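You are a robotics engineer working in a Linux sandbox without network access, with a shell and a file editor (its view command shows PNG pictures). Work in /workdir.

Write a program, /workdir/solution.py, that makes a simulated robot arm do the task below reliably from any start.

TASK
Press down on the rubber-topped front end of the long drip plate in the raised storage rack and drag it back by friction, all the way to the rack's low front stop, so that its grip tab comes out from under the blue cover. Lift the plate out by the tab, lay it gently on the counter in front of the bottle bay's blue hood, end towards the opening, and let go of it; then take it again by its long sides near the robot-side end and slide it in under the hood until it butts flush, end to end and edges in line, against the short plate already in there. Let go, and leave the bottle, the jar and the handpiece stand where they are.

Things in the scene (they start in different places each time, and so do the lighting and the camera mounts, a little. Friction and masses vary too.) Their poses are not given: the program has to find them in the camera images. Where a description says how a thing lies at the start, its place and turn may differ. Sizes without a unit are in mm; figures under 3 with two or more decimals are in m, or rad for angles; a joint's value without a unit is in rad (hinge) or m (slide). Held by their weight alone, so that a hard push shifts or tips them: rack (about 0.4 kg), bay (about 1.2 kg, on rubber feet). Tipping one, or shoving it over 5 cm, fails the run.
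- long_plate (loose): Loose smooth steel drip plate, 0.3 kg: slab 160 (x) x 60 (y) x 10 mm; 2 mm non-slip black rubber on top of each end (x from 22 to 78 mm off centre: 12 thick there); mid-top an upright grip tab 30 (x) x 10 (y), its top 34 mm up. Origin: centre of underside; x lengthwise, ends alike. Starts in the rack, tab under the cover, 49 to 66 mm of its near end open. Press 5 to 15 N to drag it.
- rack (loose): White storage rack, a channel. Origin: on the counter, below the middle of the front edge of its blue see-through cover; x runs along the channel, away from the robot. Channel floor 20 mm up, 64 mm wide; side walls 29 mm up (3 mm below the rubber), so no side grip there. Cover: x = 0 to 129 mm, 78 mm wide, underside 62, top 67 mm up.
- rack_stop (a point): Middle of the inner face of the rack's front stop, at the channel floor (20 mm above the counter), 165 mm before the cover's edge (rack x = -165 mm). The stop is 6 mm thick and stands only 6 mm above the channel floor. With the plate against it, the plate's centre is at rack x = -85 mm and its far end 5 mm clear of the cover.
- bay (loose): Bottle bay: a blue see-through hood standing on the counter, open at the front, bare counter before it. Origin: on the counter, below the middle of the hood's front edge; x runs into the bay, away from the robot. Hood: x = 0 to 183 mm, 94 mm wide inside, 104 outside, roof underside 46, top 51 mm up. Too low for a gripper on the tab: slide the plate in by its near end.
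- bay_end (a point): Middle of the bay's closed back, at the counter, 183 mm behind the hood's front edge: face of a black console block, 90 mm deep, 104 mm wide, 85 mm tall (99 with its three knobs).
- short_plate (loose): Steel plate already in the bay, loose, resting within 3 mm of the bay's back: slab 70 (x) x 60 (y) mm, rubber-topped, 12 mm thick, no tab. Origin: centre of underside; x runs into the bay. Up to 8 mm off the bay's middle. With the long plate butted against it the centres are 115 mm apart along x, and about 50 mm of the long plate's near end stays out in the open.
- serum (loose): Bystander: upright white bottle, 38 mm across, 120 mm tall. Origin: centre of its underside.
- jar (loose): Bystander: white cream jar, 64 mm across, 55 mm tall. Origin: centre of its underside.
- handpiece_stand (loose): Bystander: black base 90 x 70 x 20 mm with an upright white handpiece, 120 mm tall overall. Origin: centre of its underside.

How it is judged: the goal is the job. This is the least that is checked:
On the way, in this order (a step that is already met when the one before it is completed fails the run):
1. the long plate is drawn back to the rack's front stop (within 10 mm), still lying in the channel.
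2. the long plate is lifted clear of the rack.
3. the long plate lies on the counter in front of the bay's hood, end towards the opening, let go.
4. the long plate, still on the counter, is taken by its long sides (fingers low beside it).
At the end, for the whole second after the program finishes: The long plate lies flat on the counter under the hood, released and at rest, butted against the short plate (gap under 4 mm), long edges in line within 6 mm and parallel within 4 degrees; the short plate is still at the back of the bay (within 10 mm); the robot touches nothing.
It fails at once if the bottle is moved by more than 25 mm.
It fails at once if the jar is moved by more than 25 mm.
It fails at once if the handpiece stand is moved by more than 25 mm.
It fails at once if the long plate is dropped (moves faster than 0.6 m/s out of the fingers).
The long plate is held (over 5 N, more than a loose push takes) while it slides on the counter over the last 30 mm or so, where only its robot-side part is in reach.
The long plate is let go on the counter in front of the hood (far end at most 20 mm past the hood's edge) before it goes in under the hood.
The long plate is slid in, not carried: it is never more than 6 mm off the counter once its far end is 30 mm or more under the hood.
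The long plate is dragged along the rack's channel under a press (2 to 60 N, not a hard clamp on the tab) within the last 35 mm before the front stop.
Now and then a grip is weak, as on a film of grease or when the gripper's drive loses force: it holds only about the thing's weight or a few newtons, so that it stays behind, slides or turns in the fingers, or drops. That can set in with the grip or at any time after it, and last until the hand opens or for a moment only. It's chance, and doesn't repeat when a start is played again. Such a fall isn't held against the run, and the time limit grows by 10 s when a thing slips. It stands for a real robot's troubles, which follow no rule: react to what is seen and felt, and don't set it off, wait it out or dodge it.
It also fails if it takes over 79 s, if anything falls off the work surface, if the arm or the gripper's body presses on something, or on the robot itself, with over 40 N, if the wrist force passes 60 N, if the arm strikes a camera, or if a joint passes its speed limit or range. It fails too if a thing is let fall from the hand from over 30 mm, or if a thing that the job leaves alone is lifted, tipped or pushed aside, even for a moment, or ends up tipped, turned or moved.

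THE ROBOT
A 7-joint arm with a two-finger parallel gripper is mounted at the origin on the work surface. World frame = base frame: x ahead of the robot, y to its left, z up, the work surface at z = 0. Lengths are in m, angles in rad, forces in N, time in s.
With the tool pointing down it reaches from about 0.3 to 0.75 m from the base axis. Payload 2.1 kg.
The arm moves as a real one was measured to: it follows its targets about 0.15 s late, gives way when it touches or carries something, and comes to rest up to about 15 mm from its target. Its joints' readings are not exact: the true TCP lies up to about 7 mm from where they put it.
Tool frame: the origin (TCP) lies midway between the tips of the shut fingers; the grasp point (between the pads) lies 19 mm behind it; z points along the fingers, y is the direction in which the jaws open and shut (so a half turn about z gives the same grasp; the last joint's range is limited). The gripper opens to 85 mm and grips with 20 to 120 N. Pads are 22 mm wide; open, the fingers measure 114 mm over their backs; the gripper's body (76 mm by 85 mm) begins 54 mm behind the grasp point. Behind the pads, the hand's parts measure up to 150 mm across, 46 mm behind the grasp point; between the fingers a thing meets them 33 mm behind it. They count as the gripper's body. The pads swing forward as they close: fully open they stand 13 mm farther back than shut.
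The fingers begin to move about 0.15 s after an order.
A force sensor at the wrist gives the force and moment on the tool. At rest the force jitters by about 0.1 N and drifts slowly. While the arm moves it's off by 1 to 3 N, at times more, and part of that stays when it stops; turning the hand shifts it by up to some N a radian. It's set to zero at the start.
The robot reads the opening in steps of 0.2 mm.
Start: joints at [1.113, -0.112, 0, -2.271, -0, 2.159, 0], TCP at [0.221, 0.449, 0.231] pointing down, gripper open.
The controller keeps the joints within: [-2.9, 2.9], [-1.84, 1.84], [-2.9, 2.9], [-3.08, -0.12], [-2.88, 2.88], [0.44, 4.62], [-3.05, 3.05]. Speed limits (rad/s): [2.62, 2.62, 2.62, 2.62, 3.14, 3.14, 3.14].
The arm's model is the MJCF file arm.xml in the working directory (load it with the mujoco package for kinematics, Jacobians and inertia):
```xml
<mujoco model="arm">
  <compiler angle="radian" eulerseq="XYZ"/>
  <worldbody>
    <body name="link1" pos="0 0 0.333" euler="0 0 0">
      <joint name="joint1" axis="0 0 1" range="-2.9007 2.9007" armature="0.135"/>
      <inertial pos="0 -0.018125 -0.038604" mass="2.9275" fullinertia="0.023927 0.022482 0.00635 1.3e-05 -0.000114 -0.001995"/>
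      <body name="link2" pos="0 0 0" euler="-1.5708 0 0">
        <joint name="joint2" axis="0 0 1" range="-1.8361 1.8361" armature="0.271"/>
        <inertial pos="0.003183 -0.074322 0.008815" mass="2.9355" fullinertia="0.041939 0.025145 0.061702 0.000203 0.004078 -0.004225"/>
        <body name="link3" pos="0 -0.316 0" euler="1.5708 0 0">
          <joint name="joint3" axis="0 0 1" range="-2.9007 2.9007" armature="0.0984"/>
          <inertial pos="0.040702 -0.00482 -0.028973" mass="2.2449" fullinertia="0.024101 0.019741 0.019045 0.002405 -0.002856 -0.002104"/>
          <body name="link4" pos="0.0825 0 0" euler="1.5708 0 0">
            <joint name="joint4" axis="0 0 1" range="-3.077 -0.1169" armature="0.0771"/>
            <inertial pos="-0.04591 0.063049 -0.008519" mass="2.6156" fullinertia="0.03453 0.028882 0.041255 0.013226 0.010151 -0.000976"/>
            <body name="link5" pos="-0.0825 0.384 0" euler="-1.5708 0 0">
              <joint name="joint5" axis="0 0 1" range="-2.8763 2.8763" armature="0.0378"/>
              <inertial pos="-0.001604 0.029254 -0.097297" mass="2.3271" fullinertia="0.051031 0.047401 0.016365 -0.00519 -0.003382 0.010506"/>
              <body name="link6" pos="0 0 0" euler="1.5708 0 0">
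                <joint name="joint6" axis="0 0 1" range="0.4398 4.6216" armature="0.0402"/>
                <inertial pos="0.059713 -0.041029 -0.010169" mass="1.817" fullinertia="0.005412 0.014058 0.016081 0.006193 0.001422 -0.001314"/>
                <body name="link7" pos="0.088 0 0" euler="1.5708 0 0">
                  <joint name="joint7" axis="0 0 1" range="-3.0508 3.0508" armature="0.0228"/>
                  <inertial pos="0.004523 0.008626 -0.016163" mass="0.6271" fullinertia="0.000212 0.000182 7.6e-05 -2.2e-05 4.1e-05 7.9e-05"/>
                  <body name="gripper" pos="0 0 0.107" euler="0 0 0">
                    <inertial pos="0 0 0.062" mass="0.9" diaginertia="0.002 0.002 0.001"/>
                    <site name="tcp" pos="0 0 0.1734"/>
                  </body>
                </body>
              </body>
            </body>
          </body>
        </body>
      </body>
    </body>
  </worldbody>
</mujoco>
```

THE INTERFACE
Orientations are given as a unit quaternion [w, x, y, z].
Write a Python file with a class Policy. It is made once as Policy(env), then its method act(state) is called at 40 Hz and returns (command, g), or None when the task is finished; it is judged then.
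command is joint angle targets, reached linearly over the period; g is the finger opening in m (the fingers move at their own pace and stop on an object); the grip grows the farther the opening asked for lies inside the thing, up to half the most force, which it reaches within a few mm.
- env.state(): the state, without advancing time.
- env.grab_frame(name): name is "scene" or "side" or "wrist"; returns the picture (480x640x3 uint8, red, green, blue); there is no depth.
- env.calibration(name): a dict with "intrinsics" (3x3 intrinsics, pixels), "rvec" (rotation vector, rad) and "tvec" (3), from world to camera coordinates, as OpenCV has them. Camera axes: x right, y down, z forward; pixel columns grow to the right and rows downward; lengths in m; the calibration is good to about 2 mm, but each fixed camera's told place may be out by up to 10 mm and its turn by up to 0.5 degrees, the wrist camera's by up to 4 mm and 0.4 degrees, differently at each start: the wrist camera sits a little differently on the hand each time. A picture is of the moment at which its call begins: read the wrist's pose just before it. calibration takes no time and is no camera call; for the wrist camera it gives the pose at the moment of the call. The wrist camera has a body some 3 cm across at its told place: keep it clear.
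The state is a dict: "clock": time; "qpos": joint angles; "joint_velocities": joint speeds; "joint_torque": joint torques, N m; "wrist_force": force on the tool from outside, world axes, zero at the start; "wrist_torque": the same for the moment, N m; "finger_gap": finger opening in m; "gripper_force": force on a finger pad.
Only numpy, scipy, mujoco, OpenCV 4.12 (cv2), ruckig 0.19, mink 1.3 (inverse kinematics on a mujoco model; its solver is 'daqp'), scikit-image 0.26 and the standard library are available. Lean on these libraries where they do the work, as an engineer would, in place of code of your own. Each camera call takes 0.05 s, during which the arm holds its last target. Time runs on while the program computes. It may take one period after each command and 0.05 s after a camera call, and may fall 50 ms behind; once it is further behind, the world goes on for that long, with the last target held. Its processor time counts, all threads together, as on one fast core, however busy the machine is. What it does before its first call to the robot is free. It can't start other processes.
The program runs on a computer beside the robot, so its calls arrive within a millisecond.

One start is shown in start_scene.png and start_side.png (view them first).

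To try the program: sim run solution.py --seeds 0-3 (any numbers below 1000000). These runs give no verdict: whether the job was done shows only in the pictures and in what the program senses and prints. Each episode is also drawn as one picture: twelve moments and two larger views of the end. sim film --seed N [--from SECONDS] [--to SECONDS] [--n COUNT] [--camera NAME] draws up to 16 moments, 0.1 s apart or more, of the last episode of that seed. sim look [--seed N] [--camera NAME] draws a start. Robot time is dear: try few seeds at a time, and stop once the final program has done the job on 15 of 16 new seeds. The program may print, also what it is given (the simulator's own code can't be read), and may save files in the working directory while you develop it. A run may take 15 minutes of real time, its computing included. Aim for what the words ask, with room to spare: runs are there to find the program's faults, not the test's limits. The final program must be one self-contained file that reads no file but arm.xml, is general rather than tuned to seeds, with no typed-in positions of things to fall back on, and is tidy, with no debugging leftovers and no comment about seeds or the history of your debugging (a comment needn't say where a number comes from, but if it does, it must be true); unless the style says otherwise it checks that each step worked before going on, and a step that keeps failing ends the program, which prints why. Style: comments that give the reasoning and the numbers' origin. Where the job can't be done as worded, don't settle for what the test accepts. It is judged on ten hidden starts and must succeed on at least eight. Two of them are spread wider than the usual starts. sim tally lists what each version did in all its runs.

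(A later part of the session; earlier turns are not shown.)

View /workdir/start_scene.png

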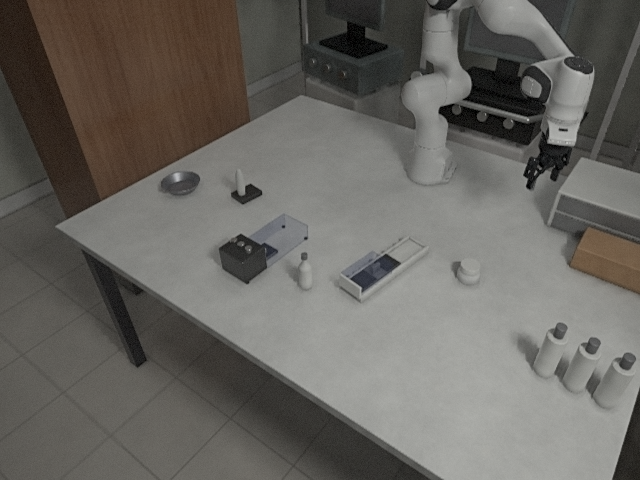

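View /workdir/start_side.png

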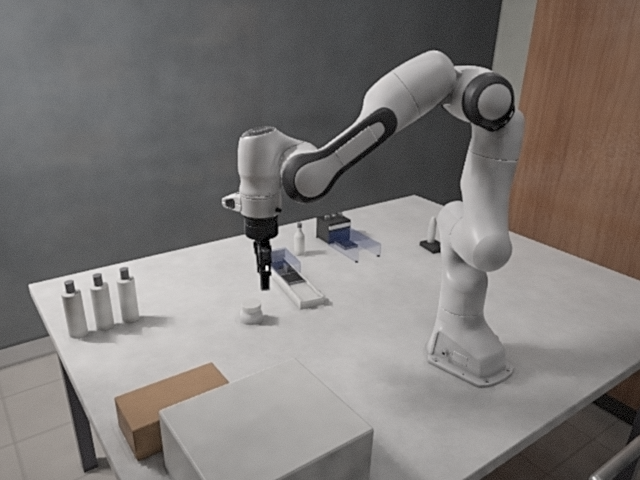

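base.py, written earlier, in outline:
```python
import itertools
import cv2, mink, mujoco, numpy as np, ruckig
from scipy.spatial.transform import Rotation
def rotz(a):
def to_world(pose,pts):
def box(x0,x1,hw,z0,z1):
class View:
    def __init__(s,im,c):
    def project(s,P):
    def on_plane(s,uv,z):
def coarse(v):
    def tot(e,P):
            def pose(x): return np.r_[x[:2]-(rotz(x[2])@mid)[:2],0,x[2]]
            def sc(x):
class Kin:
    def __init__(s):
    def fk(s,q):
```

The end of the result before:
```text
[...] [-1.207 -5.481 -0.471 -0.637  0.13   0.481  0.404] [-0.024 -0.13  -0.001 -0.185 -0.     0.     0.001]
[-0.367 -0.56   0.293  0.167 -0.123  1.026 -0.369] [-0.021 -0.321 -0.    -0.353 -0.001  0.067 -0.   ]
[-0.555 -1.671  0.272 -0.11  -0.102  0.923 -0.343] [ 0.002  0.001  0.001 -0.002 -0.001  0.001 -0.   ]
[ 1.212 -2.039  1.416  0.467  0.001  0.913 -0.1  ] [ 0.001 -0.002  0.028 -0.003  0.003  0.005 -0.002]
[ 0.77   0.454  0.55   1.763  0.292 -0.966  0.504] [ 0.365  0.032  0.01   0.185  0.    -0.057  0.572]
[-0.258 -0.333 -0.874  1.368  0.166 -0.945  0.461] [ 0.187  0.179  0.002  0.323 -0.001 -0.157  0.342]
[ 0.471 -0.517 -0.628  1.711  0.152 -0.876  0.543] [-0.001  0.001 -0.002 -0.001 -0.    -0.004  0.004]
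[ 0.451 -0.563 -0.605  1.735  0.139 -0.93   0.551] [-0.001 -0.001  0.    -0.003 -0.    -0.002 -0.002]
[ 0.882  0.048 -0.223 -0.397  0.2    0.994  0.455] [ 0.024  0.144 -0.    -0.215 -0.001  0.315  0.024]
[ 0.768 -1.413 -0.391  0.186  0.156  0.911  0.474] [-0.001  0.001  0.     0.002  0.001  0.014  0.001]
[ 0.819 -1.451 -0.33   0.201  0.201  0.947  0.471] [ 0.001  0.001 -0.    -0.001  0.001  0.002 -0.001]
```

```bash
cd /workdir; cat > id2.py <<'E'
from base import *
import pickle,glob
from scipy.optimize import least_squares
from scipy.signal import lfilter
np.set_printoptions(precision=3,suppress=True,linewidth=200)
k=Kin();m,d=k.m,k.d
for f in sorted(glob.glob('d/p1*.pkl')):
    log,fr=pickle.load(open(f,'rb'))
    t=np.array([l['clock'] for l in log]); C=np.array([l['cmd'] for l in log]); V=np.array([l['joint_velocities'] for l in log]); Q=np.array([l['qpos'] for l in log]); Acc=np.gradient(V,t,axis=0)
    Js=[];b=[];Ma=[]
    for l,a in zip(log,Acc):
        p,R=k.fk(l['qpos']); d.qvel[:]=l['joint_velocities']; mujoco.mj_forward(m,d)
        J=np.zeros((6,7)); mujoco.mj_jac(m,d,J[:3],J[3:],p-R[:,2]*.1734,m.nbody-1); Js.append(J); b.append(l['joint_torque']-d.qfrc_bias)
        o=np.zeros(7); mujoco.mj_mulM(m,d,o,a); Ma.append(o)
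    Js=np.array(Js);b=np.array(b); A=np.einsum('nij,nik->njk',Js[:,:3],Js[:,:3]);B=np.einsum('nij,nik->njk',Js[:,3:],Js[:,3:])
    tt=np.arange(0,t[-1],.001); te=np.r_[t[1:],t[-1]+DT]
    kt=np.c_[te[1:]-DT+1e-5,te[1:]].ravel(); kc=np.stack([C[:-1],C[1:]],1).reshape(-1,7)
    CC=np.array([np.interp(tt,kt,c) for c in kc.T]).T
    def res(x):
        a=np.exp(-.001/x[1]); F=lfilter([1-a],[1,-a],CC-CC[0],axis=0)+CC[0]
        e=np.array([np.interp(t-x[0],tt,c) for c in F.T]).T-Q
        return (x[2:9]*e-x[9:16]*V+np.einsum('njk,nk->nj',A,x[16]*e-x[18]*V)+np.einsum('njk,nk->nj',B,x[17]*e-x[19]*V)+x[20:]-b).ravel()
    r=least_squares(res,np.r_[.03,.04,40,30,50,25,35,25,10,4,6,5,5,3,2,1,750,15,37,2,np.zeros(7)],x_scale='jac'); print(r.x,r.fun.reshape(-1,7).std(0))
    fr=b-Ma
    for j in range(7):
        s=abs(V[:,j])>.012
        if s.sum()>20:
            X=np.c_[np.sign(V[s,j]),V[s,j],np.ones(s.sum())]; c=np.linalg.lstsq(X,fr[s,j])[0]; print(j,c,(X@c-fr[s,j]).std())
E
python id2.py
```

```text
[  0.073   0.004  37.413  28.816  53.355  25.123  80.573  25.203  10.637   4.472   6.202   4.296   5.273  -3.424   1.725   0.879 768.372  14.758  35.643   2.047  -0.021   0.09   -0.011  -0.043
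  -0.     -0.01   -0.061] [0.058 0.082 0.059 0.093 0.033 0.033 0.028]
0 [ 0.826 -0.866  0.041] 0.1579542905370643
1 [ 1.225  0.162 -1.614] 0.1668855296201869
2 [ 0.645 -2.742  0.102] 0.21317786299618124
3 [ 0.957 -0.116  0.738] 0.10716650158930051
5 [0.908 0.126 0.03 ] 0.03441267309543
6 [ 0.488 -0.007 -0.019] 0.03613228745658364
[  0.069   0.006  37.679  28.608  51.711  24.437 102.387  25.532  10.369   4.395   6.259   0.318   5.053  -0.873   1.786   0.893 774.713  14.51   37.566   1.969  -0.022   0.103  -0.008  -0.044
   0.001  -0.009  -0.063] [0.118 0.104 0.112 0.135 0.03  0.038 0.028]
0 [ 0.786 -0.535  0.082] 0.12319317040135003
1 [ 1.222  0.13  -1.591] 0.2303011216575088
2 [0.568 1.272 0.114] 0.201705665835041
3 [ 0.947 -0.138  0.74 ] 0.1145494718414116
5 [0.908 0.115 0.027] 0.0322106522991688
6 [ 0.523  0.015 -0.028] 0.03007208777404412
```

```bash
cd /workdir; cat > a_vision.py <<'E'
"""Move the long drip plate from its rack into the bottle bay.

The scene camera finds the rack and the bay roughly and the wrist camera measures them. The program
then alternates between looking at the plate and doing the step that its place calls for (drag,
carry, slide). So every step is checked by sight, and a slip leads to that step being done again.

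Units are m, rad, N and s. A pose is [x, y, z, yaw, pitch, roll]. The hand's pose is that of the TCP
with z turned upwards, so a hand that points straight down has no pitch or roll.
"""
import collections
import itertools

import cv2
import mink
import mujoco
import numpy as np
import ruckig
from scipy.optimize import least_squares
from scipy.spatial.transform import Rotation

cv2.setNumThreads(1)  # Processor time is charged for all threads together.

DT = 0.025

# Sizes from the task description, each in the thing's own frame.
PLATE_HALF_LENGTH, PLATE_WIDTH, RUBBER_TOP = 0.080, 0.060, 0.012
TAB_WIDTH, PLATE_WEIGHT = 0.010, 0.3 * 9.81
CHANNEL_FLOOR, RACK_WALL, PLATE_AT_STOP = 0.020, 0.029, -0.085
COVER, COVER_UNDERSIDE, COVER_TOP = (0.0, 0.129, 0.039), 0.062, 0.067  # (x from, x to, half width)
HOOD, HOOD_UNDERSIDE, HOOD_TOP = (0.0, 0.183, 0.052), 0.046, 0.051
CONSOLE, CONSOLE_TOP = (0.183, 0.273, 0.052), 0.085
SHORT_PLATE_AT_BACK, BUTTED_DISTANCE = 0.183 - 0.035, 0.115
# The wrist pictures show a 2 mm steel rim all round the rubber.
RUBBERS = [(-0.078, -0.022, 0.028), (0.022, 0.078, 0.028)]
SHORT_RUBBER = (-0.033, 0.033, 0.028)


class Failure(Exception):
    """The job cannot go on; the text says why."""


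# ------------------------------------------------------------------------------------- geometry

def make_pose(x=0.0, y=0.0, z=0.0, yaw=0.0):
    return np.array([x, y, z, yaw, 0.0, 0.0])


def rotation(pose):
    return Rotation.from_euler("ZYX", pose[3:]).as_matrix()


def pose_of(position, matrix):
    return np.r_[position, Rotation.from_matrix(matrix).as_euler("ZYX")]


def to_world(pose, points):
    return np.asarray(points, float) @ rotation(pose).T + pose[:3]


def to_local(pose, points):
    return (points - pose[:3]) @ rotation(pose)


def compose(frame, local):
    return pose_of(to_world(frame, local[:3]), rotation(frame) @ rotation(local))


def relative(frame, pose):
    return pose_of(to_local(frame, pose[:3]), rotation(frame).T @ rotation(pose))


def shifted(pose, x=0.0, y=0.0, z=0.0):
    """The pose moved along its own axes."""
    return compose(pose, make_pose(x, y, z))


def level_at(pose, z):
    return make_pose(pose[0], pose[1], z, pose[3])


def box(rectangle, bottom, top):
    x0, x1, half = rectangle
    return np.array(list(itertools.product((x0, x1), (-half, half), (bottom, top))))


def tip_setback(gap):
    """How far the fingertips stand behind the TCP: the arc of a 57 mm link that gives 13 mm when open."""
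    link, shut_sine = 0.057, -0.103
    return link * (np.sqrt(1 - shut_sine ** 2) - np.sqrt(1 - (shut_sine + gap / 2 / link) ** 2))


# --------------------------------------------------------------------------------------- vision

def edge(start, end, outward, spacing=0.003):
    """Samples of a straight edge; each row holds a point, the edge's direction and the outward one."""
    start, end = np.array(start), np.array(end)
    length = np.linalg.norm(end - start)
    points = np.linspace(start, end, round(length / spacing) + 1)[1:-1]  # Corners are blurred.
    return np.array([np.r_[point, (end - start) / length, outward] for point in points])


def long_edges(rectangle, z):
    x0, x1, half = rectangle
    return np.vstack([edge((x0, s * half, z), (x1, s * half, z), (0, s, 0)) for s in (-1, 1)])


def end_edge(rectangle, z, side):
    x, half = rectangle[int(side > 0)], rectangle[2]
    return edge((x, -half, z), (x, half, z), (side, 0, 0))


def fingertip_edges(gap):
    """The black edges of the pads' tips that stand out against the counter, in the hand's frame."""
    z, y = tip_setback(gap), gap / 2
    inner = [edge((-0.008, s * y, z), (0.008, s * y, z), (0, -s, 0), 0.001) for s in (-1, 1)]
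    near = [edge((-0.011, s * y, z), (-0.011, s * (y + 0.003), z), (-1, 0, 0), 0.0005) for s in (-1, 1)]
    return np.vstack(inner + near)


PLATE_EDGES = np.vstack([long_edges(r, RUBBER_TOP) for r in RUBBERS]
                        + [end_edge(r, RUBBER_TOP, side) for r in RUBBERS for side in (-1, 1)])
# The short plate's far end merges with the black console, so it is left out.
SHORT_PLATE_EDGES = np.vstack([long_edges(SHORT_RUBBER, RUBBER_TOP), end_edge(SHORT_RUBBER, RUBBER_TOP, -1)])
# Seen from above and in front, a roof's outline is its upper long edges and its lower front edge.
COVER_EDGES = np.vstack([long_edges(COVER, COVER_TOP), end_edge(COVER, COVER_UNDERSIDE, -1)])
HOOD_EDGES = np.vstack([long_edges(HOOD, HOOD_TOP), end_edge(HOOD, HOOD_UNDERSIDE, -1)])


class View:
    """A picture with its camera, reduced to how blue and how dark each pixel is."""

    def __init__(self, picture, calibration):
        self.intrinsics = np.array(calibration["intrinsics"], float)
        self.turn = cv2.Rodrigues(np.array(calibration["rvec"], float))[0]
        self.eye = -self.turn.T @ np.ravel(calibration["tvec"])
        self.usable = np.ones(picture.shape[:2], np.uint8)
        # The counter fills most of the picture's middle; dividing by its colour takes out the lighting.
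        counter = np.median(picture[120:360:4, 80:560:4].reshape(-1, 3), axis=0)
        colour = cv2.GaussianBlur(picture.astype(np.float32), (0, 0), 0.7) / counter.astype(np.float32)
        red, green, blue = cv2.split(colour)
        grey = (red + green + blue) / 3
        blueness = cv2.GaussianBlur(blue - (red + green) / 2, (0, 0), 1.0)
        # Votes from -1 to 1. In the pictures the covers' blueness is about 0.08 or more, and black
        # things have about 0.3 of the counter's brightness.
        self.votes = {"blue": np.clip((blueness - 0.04) / 0.03, -1, 1),
                      "dark": np.clip((0.55 - grey) / 0.2, -1, 1)}
        # Scaled so that a slope of 1 a pixel stands clear of the noise.
        self.relief = {"blue": blueness / 0.006, "dark": -np.log(grey + 0.1) / 0.05}

    def project(self, points):
        rays = (points - self.eye) @ (self.intrinsics @ self.turn).T
        return rays[..., :2] / rays[..., 2:]

    def on_plane(self, pixel, z):
        ray = self.turn.T @ np.linalg.solve(self.intrinsics, [*pixel, 1.0])
        return self.eye + ray * (z - self.eye[2]) / ray[2]

    def hide_fingers(self, hand, gap):
        """Rule out the pixels of the pads and their linkage, which are as black as the rubber."""
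        y, z = gap / 2, tip_setback(gap)
        pad = [(0.012, y - 0.001, z), (0.012, y + 0.01, z), (0.016, y - 0.001, z + 0.04), (0.016, y + 0.02, z + 0.04)]
        linkage = [(0.02, y - 0.003, z + 0.035), (0.02, y + 0.035, z + 0.04), (0.022, 0, 0.085), (0.022, 0.07, 0.085)]
        for part, side in itertools.product((pad, linkage), (-1, 1)):
            corners = np.vstack([np.multiply(part, (s, side, 1)) for s in (-1, 1)])
            pixels = self.project(to_world(hand, corners)).astype(np.int32)
            cv2.fillConvexPoly(self.usable, cv2.convexHull(pixels), 0)

    def votes_inside(self, colour, corners):
        """The sum of a colour's votes over the silhouette of a convex body."""
        pixels = self.project(corners)
        low = np.clip(pixels.min(axis=0).astype(int), 0, np.array(self.usable.shape[::-1]) - 1)
        high = np.maximum(pixels.max(axis=0).astype(int), low) + 2
        patch = self.votes[colour][low[1]:high[1], low[0]:high[0]]
        mask = np.zeros(patch.shape, np.uint8)
        cv2.fillConvexPoly(mask, cv2.convexHull(((pixels - low) * 16).astype(np.int32)), 1, shift=4)
        return float((patch * mask).sum())


def sample(image, pixels):
    return cv2.remap(image, pixels.astype(np.float32), None, cv2.INTER_LINEAR)


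def match_silhouettes(view, pixel, blue_box, dark_boxes):
    """Score and pose of a thing made of boxes, placed with its blue box at about the given pixel."""
    middle = blue_box.mean(axis=0)

    def pose_at(place):
        return shifted(make_pose(place[0], place[1], 0, place[2]), -middle[0])

    def score(place):
        pose = pose_at(place)
        return (view.votes_inside("blue", to_world(pose, blue_box))
                + sum(view.votes_inside("dark", to_world(pose, part)) for part in dark_boxes))

    x, y, _ = view.on_plane(pixel, middle[2])
    best = max((np.array([x, y, yaw]) for yaw in np.linspace(-1.2, 1.2, 25)), key=score)
    for scale in (1, 1, 0.5, 0.5, 0.25, 0.25):
        for step in np.diag([0.012, 0.012, 0.08]) * scale:
            best = max((best, best + step, best - step), key=score)
    return score(best), pose_at(best)


def find_rack_and_bay(view):
    """Rough poses from the scene camera, or None. Both are blue; their black parts tell them apart."""
    angles = np.linspace(-1.15, 1.15, 24)
    arc = np.c_[np.cos(angles), np.sin(angles), np.zeros_like(angles)]
    workspace = np.zeros_like(view.usable)  # A sector somewhat larger than the arm's reach.
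    cv2.fillPoly(workspace, [view.project(np.r_[0.25 * arc, arc[::-1]]).astype(np.int32)], 1)
    _, _, stats, centres = cv2.connectedComponentsWithStats(workspace * (view.votes["blue"] > 0))
    areas = stats[:, cv2.CC_STAT_AREA]
    blobs = [centres[i] for i in 1 + np.argsort(-areas[1:])[:4] if areas[i] > 150]
    if len(blobs) < 2:
        return None
    rubber_z = CHANNEL_FLOOR + RUBBER_TOP
    stowed = (PLATE_HALF_LENGTH - 0.057, 0, 0)  # 49 to 66 mm of the plate lie open at the start.
    rubbers = [box(r, rubber_z, rubber_z) + stowed for r in RUBBERS]
    racks = [match_silhouettes(view, b, box(COVER, RACK_WALL, COVER_TOP), rubbers) for b in blobs]
    bays = [match_silhouettes(view, b, box(HOOD, 0, HOOD_TOP), [box(CONSOLE, 0, CONSOLE_TOP)]) for b in blobs]
    pairs = [(rack[0] + bay[0], rack[1], bay[1]) for rack in racks for bay in bays
             if abs(relative(bay[1], rack[1])[1]) > COVER[2] + HOOD[2]]
    return max(pairs, key=lambda pair: pair[0])[1:] if pairs else None


def match_from_above(view, colour, rectangles, top, guess, radius, yaw_range):
    """Search all places near a guess for level rectangles of a colour, `top` above the thing's origin."""
    cell, border = 0.003, 0.012

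    def grid(half):
        ticks = np.arange(-round(half / cell), round(half / cell) + 1) * cell
        x, y = np.meshgrid(ticks, ticks)
        return np.dstack([x, y, np.zeros_like(x)])

    middle = (rectangles[0][0] + rectangles[-1][1]) / 2
    half_length, half_width = rectangles[-1][1] - middle, rectangles[0][2]
    extent = np.hypot(half_length + border, half_width + border)
    centre = shifted(level_at(guess, guess[2]), middle)
    ground = sample(view.votes[colour] * view.usable,
                    view.project(to_world(centre, grid(radius + extent) + (0, 0, top))))
    cells, found = grid(extent), []
    for yaw in np.arange(-yaw_range, yaw_range + 1e-6, 0.06):
        x, y, _ = np.moveaxis(to_local(make_pose(yaw=yaw), cells), 2, 0)
        beyond = np.maximum(abs(x) - half_length, abs(y) - half_width)
        template = -((beyond > cell) & (beyond < border)).astype(np.float32)
        for x0, x1, half in rectangles:
            template[(x + middle > x0) & (x + middle < x1) & (abs(y) < half)] = 1
        scores = cv2.matchTemplate(ground, template, cv2.TM_CCORR)
        _, score, _, where = cv2.minMaxLoc(scores)
        found.append((score, *((np.array(where) - len(scores) // 2) * cell), 0, yaw))
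    return shifted(compose(centre, make_pose(*max(found)[1:])), -middle)


def find_edge_points(view, colour, edges, pose, reach):
    """Search `reach` pixels to either side of each edge sample for the place where the colour ends.

    Returns the samples found, their pixels and outward normals, and how many samples were in sight.
    """
    points = edges[:, :3]
    pixels = view.project(to_world(pose, points))
    along = view.project(to_world(pose, points + 1e-3 * edges[:, 3:6])) - pixels
    along /= np.linalg.norm(along, axis=1, keepdims=True)
    outward = view.project(to_world(pose, points + 1e-3 * edges[:, 6:])) - pixels
    normals = along[:, ::-1] * (1, -1)
    normals *= np.sign((normals * outward).sum(axis=1, keepdims=True))
    steps = np.arange(-reach - 2, reach + 3)
    lines = pixels[:, None] + steps[:, None] * normals[:, None]
    in_sight = sample(view.usable, lines).all(axis=1)
    profiles = np.mean([sample(view.relief[colour], lines + k * along[:, None]) for k in (-2, 0, 2)], axis=0)
    slopes = -np.gradient(profiles, axis=1)
    before, here, after = slopes[:, :-2], slopes[:, 1:-1], slopes[:, 2:]
    # The first clear step from the inside counts: the steel rim and shadows add more farther out.
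    peaks = (here > before) & (here >= after) & (here > np.maximum(1, 0.35 * here.max(axis=1, keepdims=True)))
    rows = np.flatnonzero(in_sight & peaks.any(axis=1))
    first = peaks[rows].argmax(axis=1)
    a, b, c = before[rows, first], here[rows, first], after[rows, first]
    distance = steps[first + 1] + 0.5 * (a - c) / (a - 2 * b + c)  # The top of a parabola through the peak.
    return points[rows], pixels[rows] + distance[:, None] * normals[rows], normals[rows], in_sight.sum()


def fit_edges(view, colour, edges, guess, freedom, reaches=(14, 8, 5)):
    """Refine a pose until the model's edges lie on the picture's.

    `freedom` is the expected error of each of the guess's six numbers; 0 keeps one fixed.
    Returns the pose and the share of the edges in sight that it explains to 1.5 pixels.
    """
    basis = np.diag(freedom)[np.nonzero(freedom)]
    change = np.zeros(len(basis))
    for reach in reaches:
        points, pixels, normals, in_sight = find_edge_points(view, colour, edges, guess + change @ basis, reach)
        if len(points) < len(edges) / 5:
            return guess, 0.0

        def misses(trial):
            offsets = view.project(to_world(guess + trial @ basis, points)) - pixels
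            return np.r_[(offsets * normals).sum(axis=1), trial]

        result = least_squares(misses, change, loss="cauchy", f_scale=reach / 5, max_nfev=10, ftol=1e-3)
        change = result.x
    return guess + change @ basis, np.sum(abs(result.fun[:len(points)]) < 1.5) / in_sight
E
cat > v3.py <<'E'
from a_vision import *
from base import Kin,DOWN
import pickle,glob,time
np.set_printoptions(precision=1,suppress=True,linewidth=200)
k=Kin()
def hand(q):
    p,R=k.fk(q); return pose_of(p,R@DOWN)
def draw(im,v,E,p,c):
    for u in v.project(to_world(p,E[:,:3])): cv2.circle(im,tuple(np.round(u).astype(int)),0,c,-1)
h0=hand([1.113,-0.1082,0,-2.2702,0,2.1592,0]);T=[]
for f in sorted(glob.glob('d/s*.pkl')):
    o=pickle.load(open(f,'rb')); v=View(*o['wrist']); E=fingertip_edges(.085)
    p,q=fit_edges(v,'dark',E,h0,[.004]*3+[0]*3,(24,12,5)); print(relative(h0,p)[:3]*1e3,round(q,2),[x[[0,1,3]]*1e3 for x in find_rack_and_bay(View(*o['scene']))])
    im=o['wrist'][0][...,::-1].copy(); draw(im,v,E,p,(0,0,255)); T.append(cv2.resize(np.hstack([im[300:420,20:120],im[300:420,350:450]]),None,fx=2,fy=2,interpolation=0))
cv2.imwrite('m2.png',np.vstack([np.hstack(T[i:i+4]) for i in range(0,12,4)]))
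T=[]
for f,r,b in (('d/p1_6210.pkl',make_pose(.621,-.067,0,.2),make_pose(.548,.277,0,0)),('d/p1_6384.pkl',make_pose(.638,.16,0,-.14),make_pose(.59,-.055,0,.1))):
    for i,(pic,c,st) in enumerate(pickle.load(open(f,'rb'))[1]):
        t=time.time(); v=View(pic,c); v.hide_fingers(hand(st['qpos']),st['finger_gap']); im=pic[...,::-1].copy(); im[v.usable==0,1]+=40
        F=[.01,.01,.004,.1,0,0]
        if i<3:
            g=match_from_above(v,'blue',[HOOD],HOOD_TOP,b,.04,.36); p,q=fit_edges(v,'blue',HOOD_EDGES,g,F); draw(im,v,HOOD_EDGES,p,(0,0,255))
            p2,q2=fit_edges(v,'dark',SHORT_PLATE_EDGES,shifted(p,.147),F,(22,10,5)); draw(im,v,SHORT_PLATE_EDGES,p2,(0,255,255))
        else:
            g=match_from_above(v,'blue',[COVER],COVER_TOP,r,.04,.36); p,q=fit_edges(v,'blue',COVER_EDGES,g,F); draw(im,v,COVER_EDGES,p,(0,0,255))
            g=match_from_above(v,'dark',RUBBERS,RUBBER_TOP,shifted(r,z=.02),.15,1.56); p2,q2=fit_edges(v,'dark',PLATE_EDGES,g,[.01,.01,.01,.1,.1,.1]); draw(im,v,PLATE_EDGES,p2,(0,255,255))
        print(i,p*1e3,round(q,2),p2*1e3,round(q2,2),relative(p,p2)[:4]*1e3,round(time.time()-t,3)); T.append(im)
cv2.imwrite('m.png',np.vstack([np.hstack(T[i:i+3]) for i in range(0,12,3)]))
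E
python v3.py
```

View /workdir/m.png

View /workdir/m2.png

```text
[ 1.   0.2 -2.2] 1.0 [array([ 548.7,  270.7, -180. ]), array([ 580.1, -245.6,   40. ])]
[ 3.3 -2.5  1.6] 1.0 [array([617.3, -67.4, 160. ]), array([545.1, 281.7, -20. ])]
[4.  1.4 2.3] 0.98 [array([ 638.8,  162.8, -180. ]), array([590.8, -56.4, 120. ])]
[1.9 1.4 3.7] 1.0 [array([586.1, 165.7, -60. ]), array([574.3, -86.4,  40. ])]
[-1.5  2.9  9.1] 0.75 [array([ 513.7, -256.7, -100. ]), array([467.4, 272.9, 160. ])]
[ 5.   1.4 -0.6] 0.98 [array([ 498.7,  255.6, -160. ]), array([ 459.6, -239.2,  -60. ])]
[1.8 1.7 1.7] 1.0 [array([ 629.2, -137.3,  120. ]), array([540.4,  61.3, 180. ])]
[ 2.7 -1.1  1.7] 0.98 [array([562.8, 185.5, 100. ]), array([ 594.3, -180.3,    0. ])]
[1.9 0.1 4. ] 0.65 [array([ 562.3,  254.8, -160. ]), array([ 539.4, -265.3,  160. ])]
[1.5 3.9 6.7] 0.55 [array([ 622.3,  151.9, -180. ]), array([ 599.4, -100.4, -120. ])]
[-1.2  3.3  8.7] 0.52 [array([ 634.6, -117.7,    0. ]), array([ 545.6,  144.3, -100. ])]
[-1.1  1.2 -0.9] 0.95 [array([ 524.7, -269.9, -100. ]), array([ 565.3,  253.4, -180. ])]
0 [546.2 270.8   3.9 -65.3   0.    0. ] 0.96 [699.  256.2  -9.8 -72.5   0.    0. ] 1.0 [153.4  -4.6 -13.7  -7.1] 0.032
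1 [545.  273.    3.5 -64.6   0.    0. ] 0.96 [695.4 259.2  -5.  -64.9   0.    0. ] 1.0 [151.   -4.   -8.5  -0.3] 0.03
2 [547.6 269.1   0.1 -56.5   0.    0. ] 0.96 [694.4 260.8   0.1 -56.5   0.    0. ] 0.0 [147.   0.   0.   0.] 0.024
3 [616.2 -92.8 -21.4 152.3   0.    0. ] 0.71 [634.4 -83.4  15.9 160.3 -56.2  45.3] 0.97 [19.4  6.5 37.2  8. ] 0.054
4 [598.1 -90.    0.  200.    0.    0. ] 0.0 [635.1 -80.9  19.6 170.6 -91.1  28. ] 1.0 [ 38.1   1.6  19.6 -29.4] 0.045
5 [ 574.6  -13.4    0.  -160.     0.     0. ] 0.0 [ 596.2  -50.6   20.  1160.     0.     0. ] 0.0 [  27.3  -33.2   20.  1320. ] 0.038
0 [612.6 -59.2   4.2  64.4   0.    0. ] 0.97 [764.2 -47.3  -9.2  83.9   0.    0. ] 1.0 [152.1   2.  -13.4  19.4] 0.031
1 [612.2 -56.2   4.4  67.8   0.    0. ] 0.95 [758.9 -46.2   4.4  67.8   0.    0. ] 0.0 [147.   0.   0.   0.] 0.025
2 [612.3 -59.8   0.  -20.    0.    0. ] 0.0 [759.2 -62.8   0.  -20.    0.    0. ] 0.0 [147.   0.   0.   0.] 0.019
3 [ 656.5  155.8    3.7 -223.2    0.     0. ] 0.84 [ 696.8  146.6   15.6 -209.5  -79.7   -1.1] 0.97 [41.3  0.  11.9 13.6] 0.051
4 [627.4 162.8   0.  220.    0.    0. ] 0.0 [ 656.8  208.5   13.6 1360.9   13.8  -17.5] 1.0 [  38.6   38.3   13.6 1140.9] 0.044
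5 [ 615.1  225.6    0.  -500.     0.     0. ] 0.0 [ 676.9  242.4   20.  1000.     0.     0. ] 0.0 [  46.2   44.4   20.  1500. ] 0.04
```

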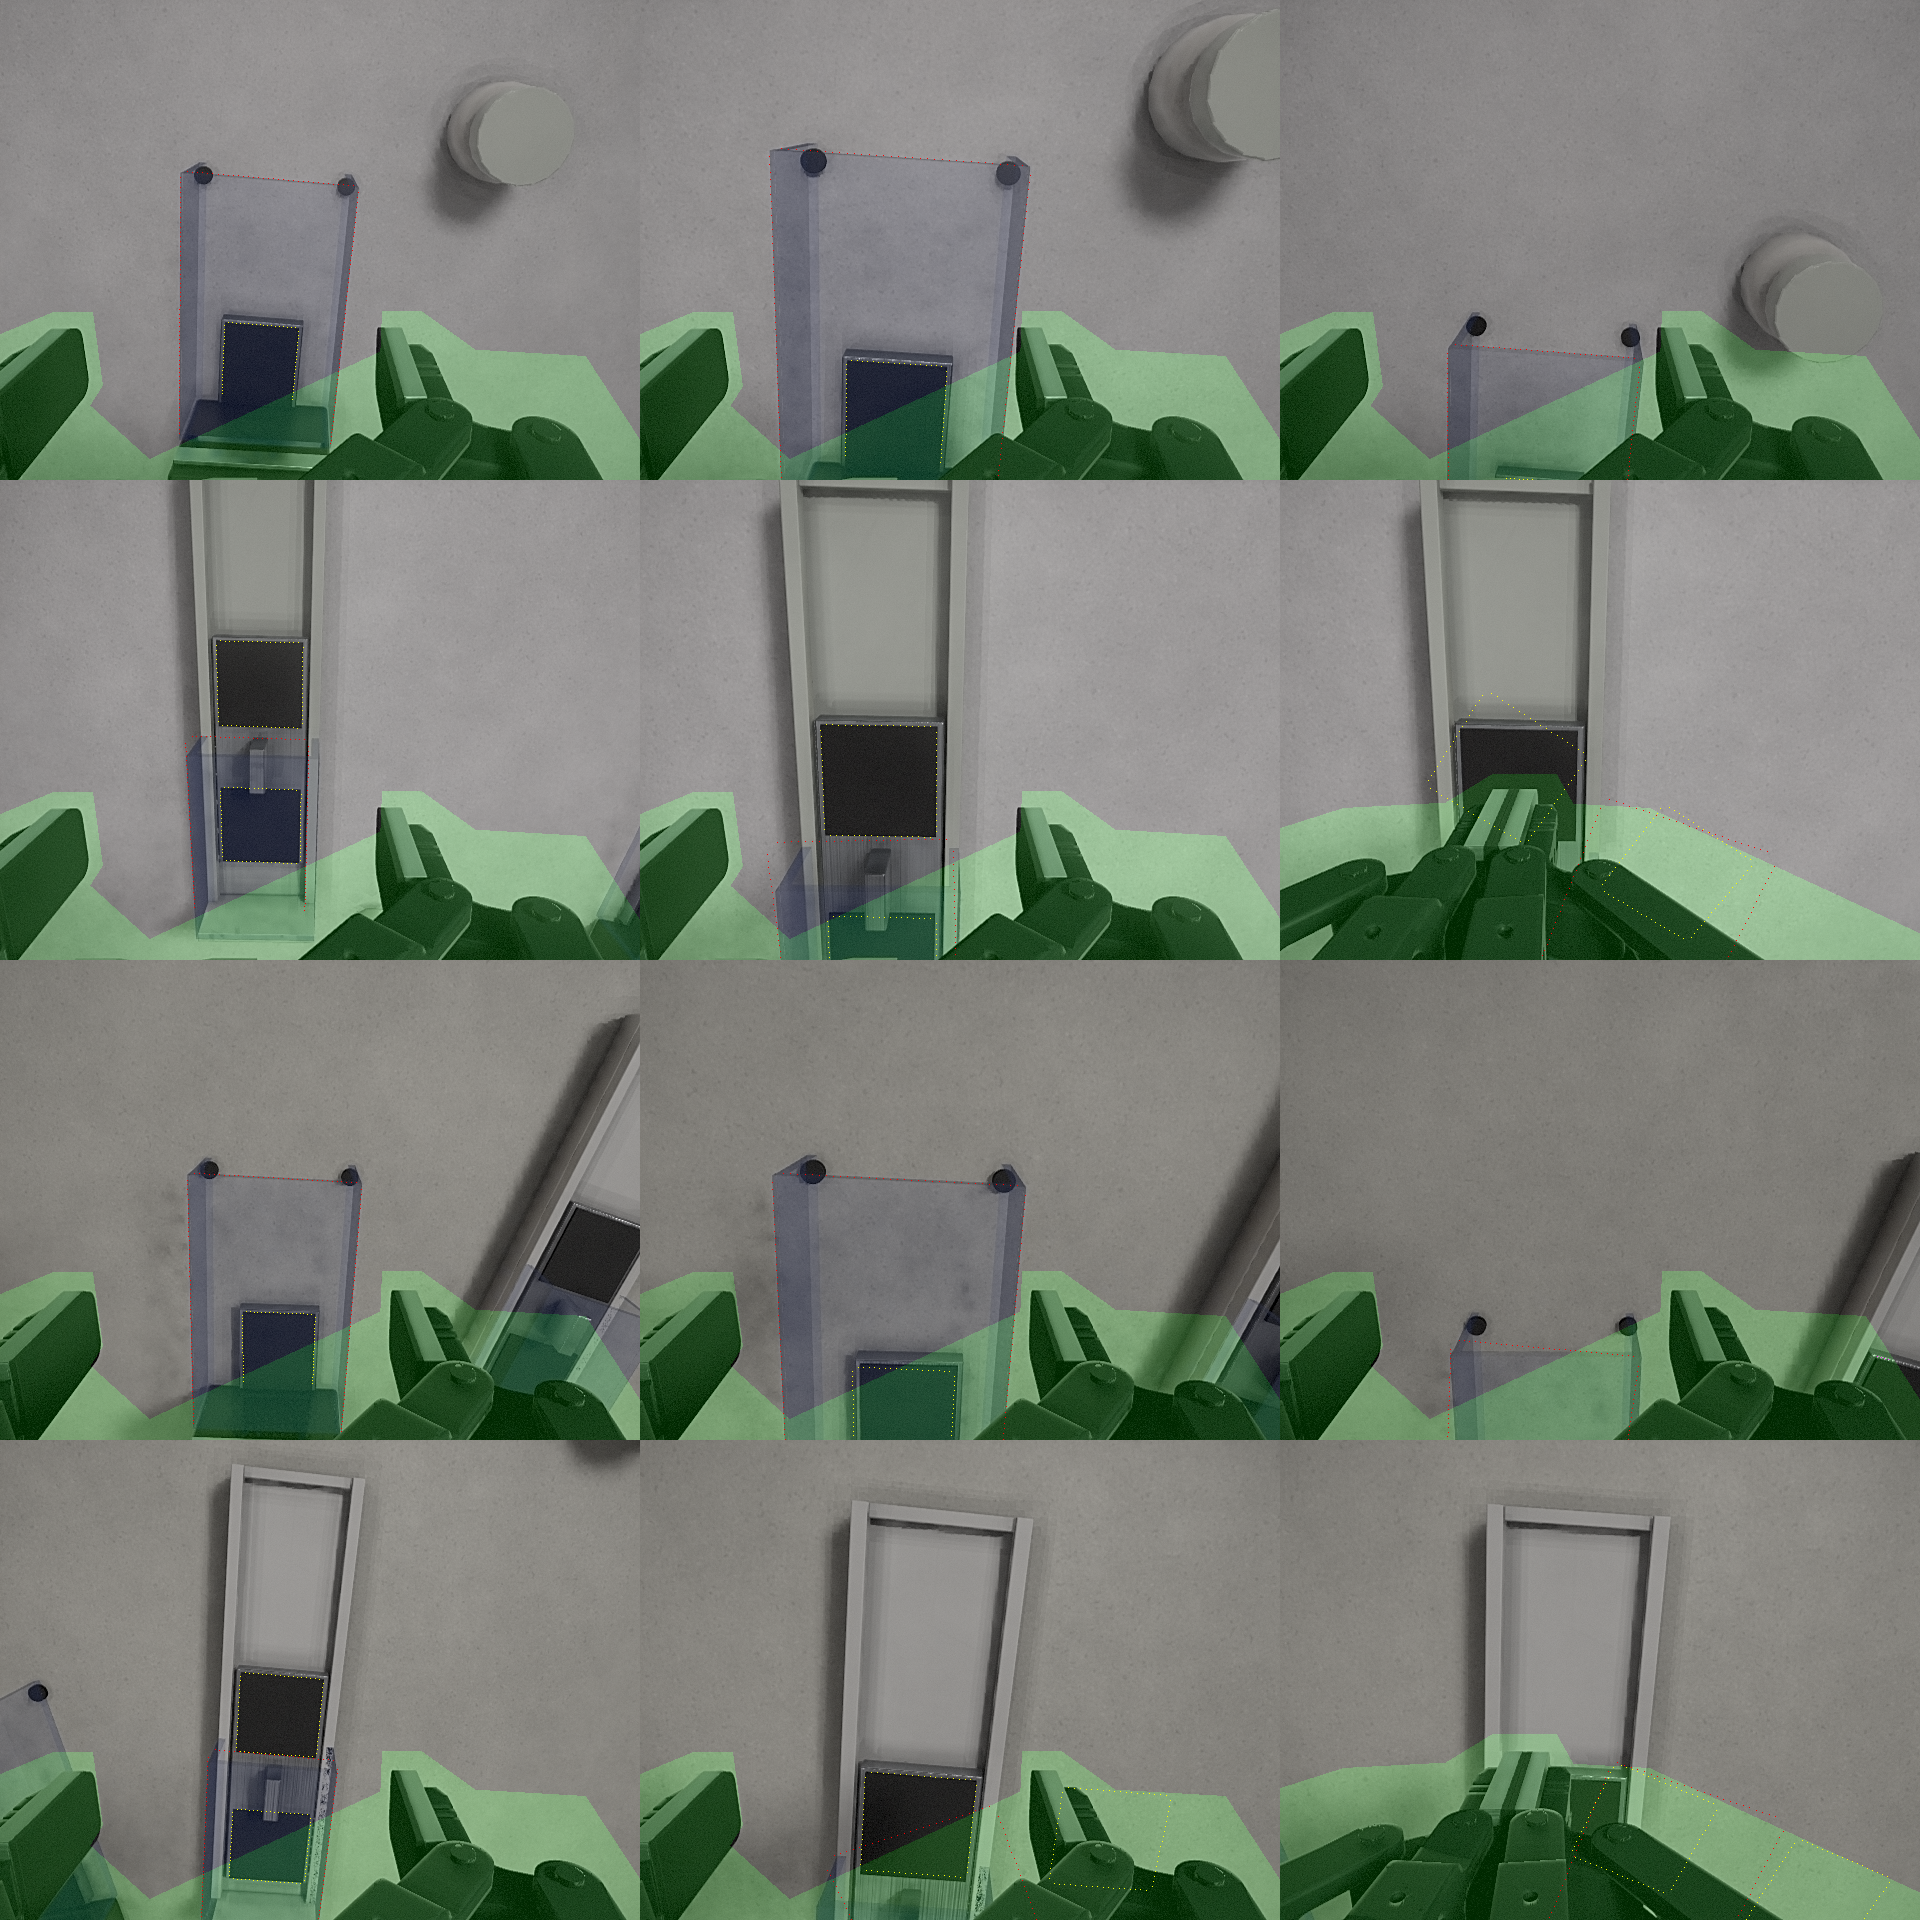

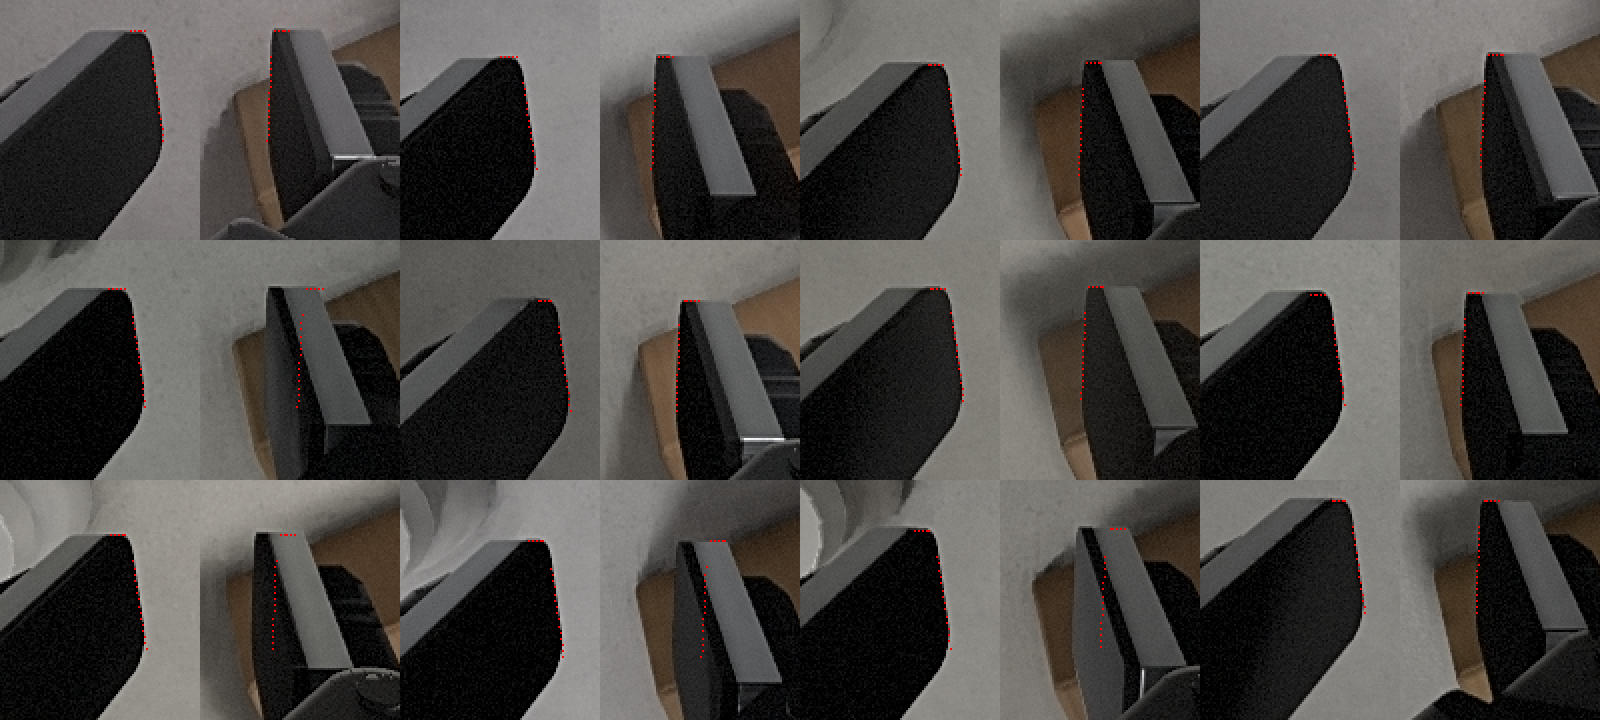

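```bash
cd /workdir; cat > v4.py <<'E'
from a_vision import *
import pickle
np.set_printoptions(precision=1,suppress=True,linewidth=200)
T=[]
for f,pl,sh in (('d/p1_6210.pkl',make_pose(.6344,-.0834,.02,.16),make_pose(.697,.2562,-.004,-.07)),('d/p1_6384.pkl',make_pose(.6968,.1466,.02,-.21),make_pose(.762,-.047,-.004,.08))):
    fr=pickle.load(open(f,'rb'))[1]
    for i in (3,4):
      for lin in (0,1):
        pic,c,st=fr[i]; v=View(pic,c)
        if lin: v.relief['dark']=-np.exp(-v.relief['dark']*.05)/.025
        p,q=fit_edges(v,'dark',PLATE_EDGES,pl,[.01,.01,.01,.1,0,0]); P,U,N,_=find_edge_points(v,'dark',PLATE_EDGES,p,5)
        def r(x):
            Q=P.copy(); s=abs(P[:,1])>.0279; Q[s,1]+=np.sign(P[s,1])*x[4]; s=abs(P[:,0])>.0779; Q[s,0]+=np.sign(P[s,0])*x[5]; s=abs(P[:,0])<.0221; Q[s,0]-=np.sign(P[s,0])*x[5]
            return ((v.project(to_world(make_pose(*x[:4]),Q))-U)*N).sum(1)
        s=least_squares(r,np.r_[p[:4],0,0],loss='cauchy',f_scale=.5); print(i,lin,s.x*1e3,np.median(abs(s.fun)))
    T.append(np.hstack([cv2.resize(x[...,::-1],None,fx=4,fy=4,interpolation=2) for x in (fr[3][0][210:450,180:340],fr[4][0][220:460,170:350],fr[0][0][240:480,200:340])]))
cv2.imwrite('m.png',np.vstack(T))
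E
python v4.py
```

View /workdir/m.png

```text
3 0 [631.7 -83.4  22.8 152.   -1.1  -0.1] 0.15476770266245993
3 1 [631.6 -83.3  23.3 152.3  -1.   -0. ] 0.128504420337902
4 0 [632.6 -81.4  20.  156.5  -0.8   0.3] 0.1849901010497753
4 1 [632.5 -81.4  20.1 156.3  -0.7   0.4] 0.1547208993562295
3 0 [ 691.1  148.1   25.7 -217.4   -1.2    0.2] 0.2617169189895281
3 1 [ 690.8  148.2   26.4 -217.3   -1.2    0.3] 0.23306795835613264
4 0 [ 568.   187.3  230.3 -210.8  -26.9  -26.8] 0.08566687084019708
4 1 [ 567.5  187.5  231.2 -210.6  -27.   -26.9] 0.0945934908732533
```

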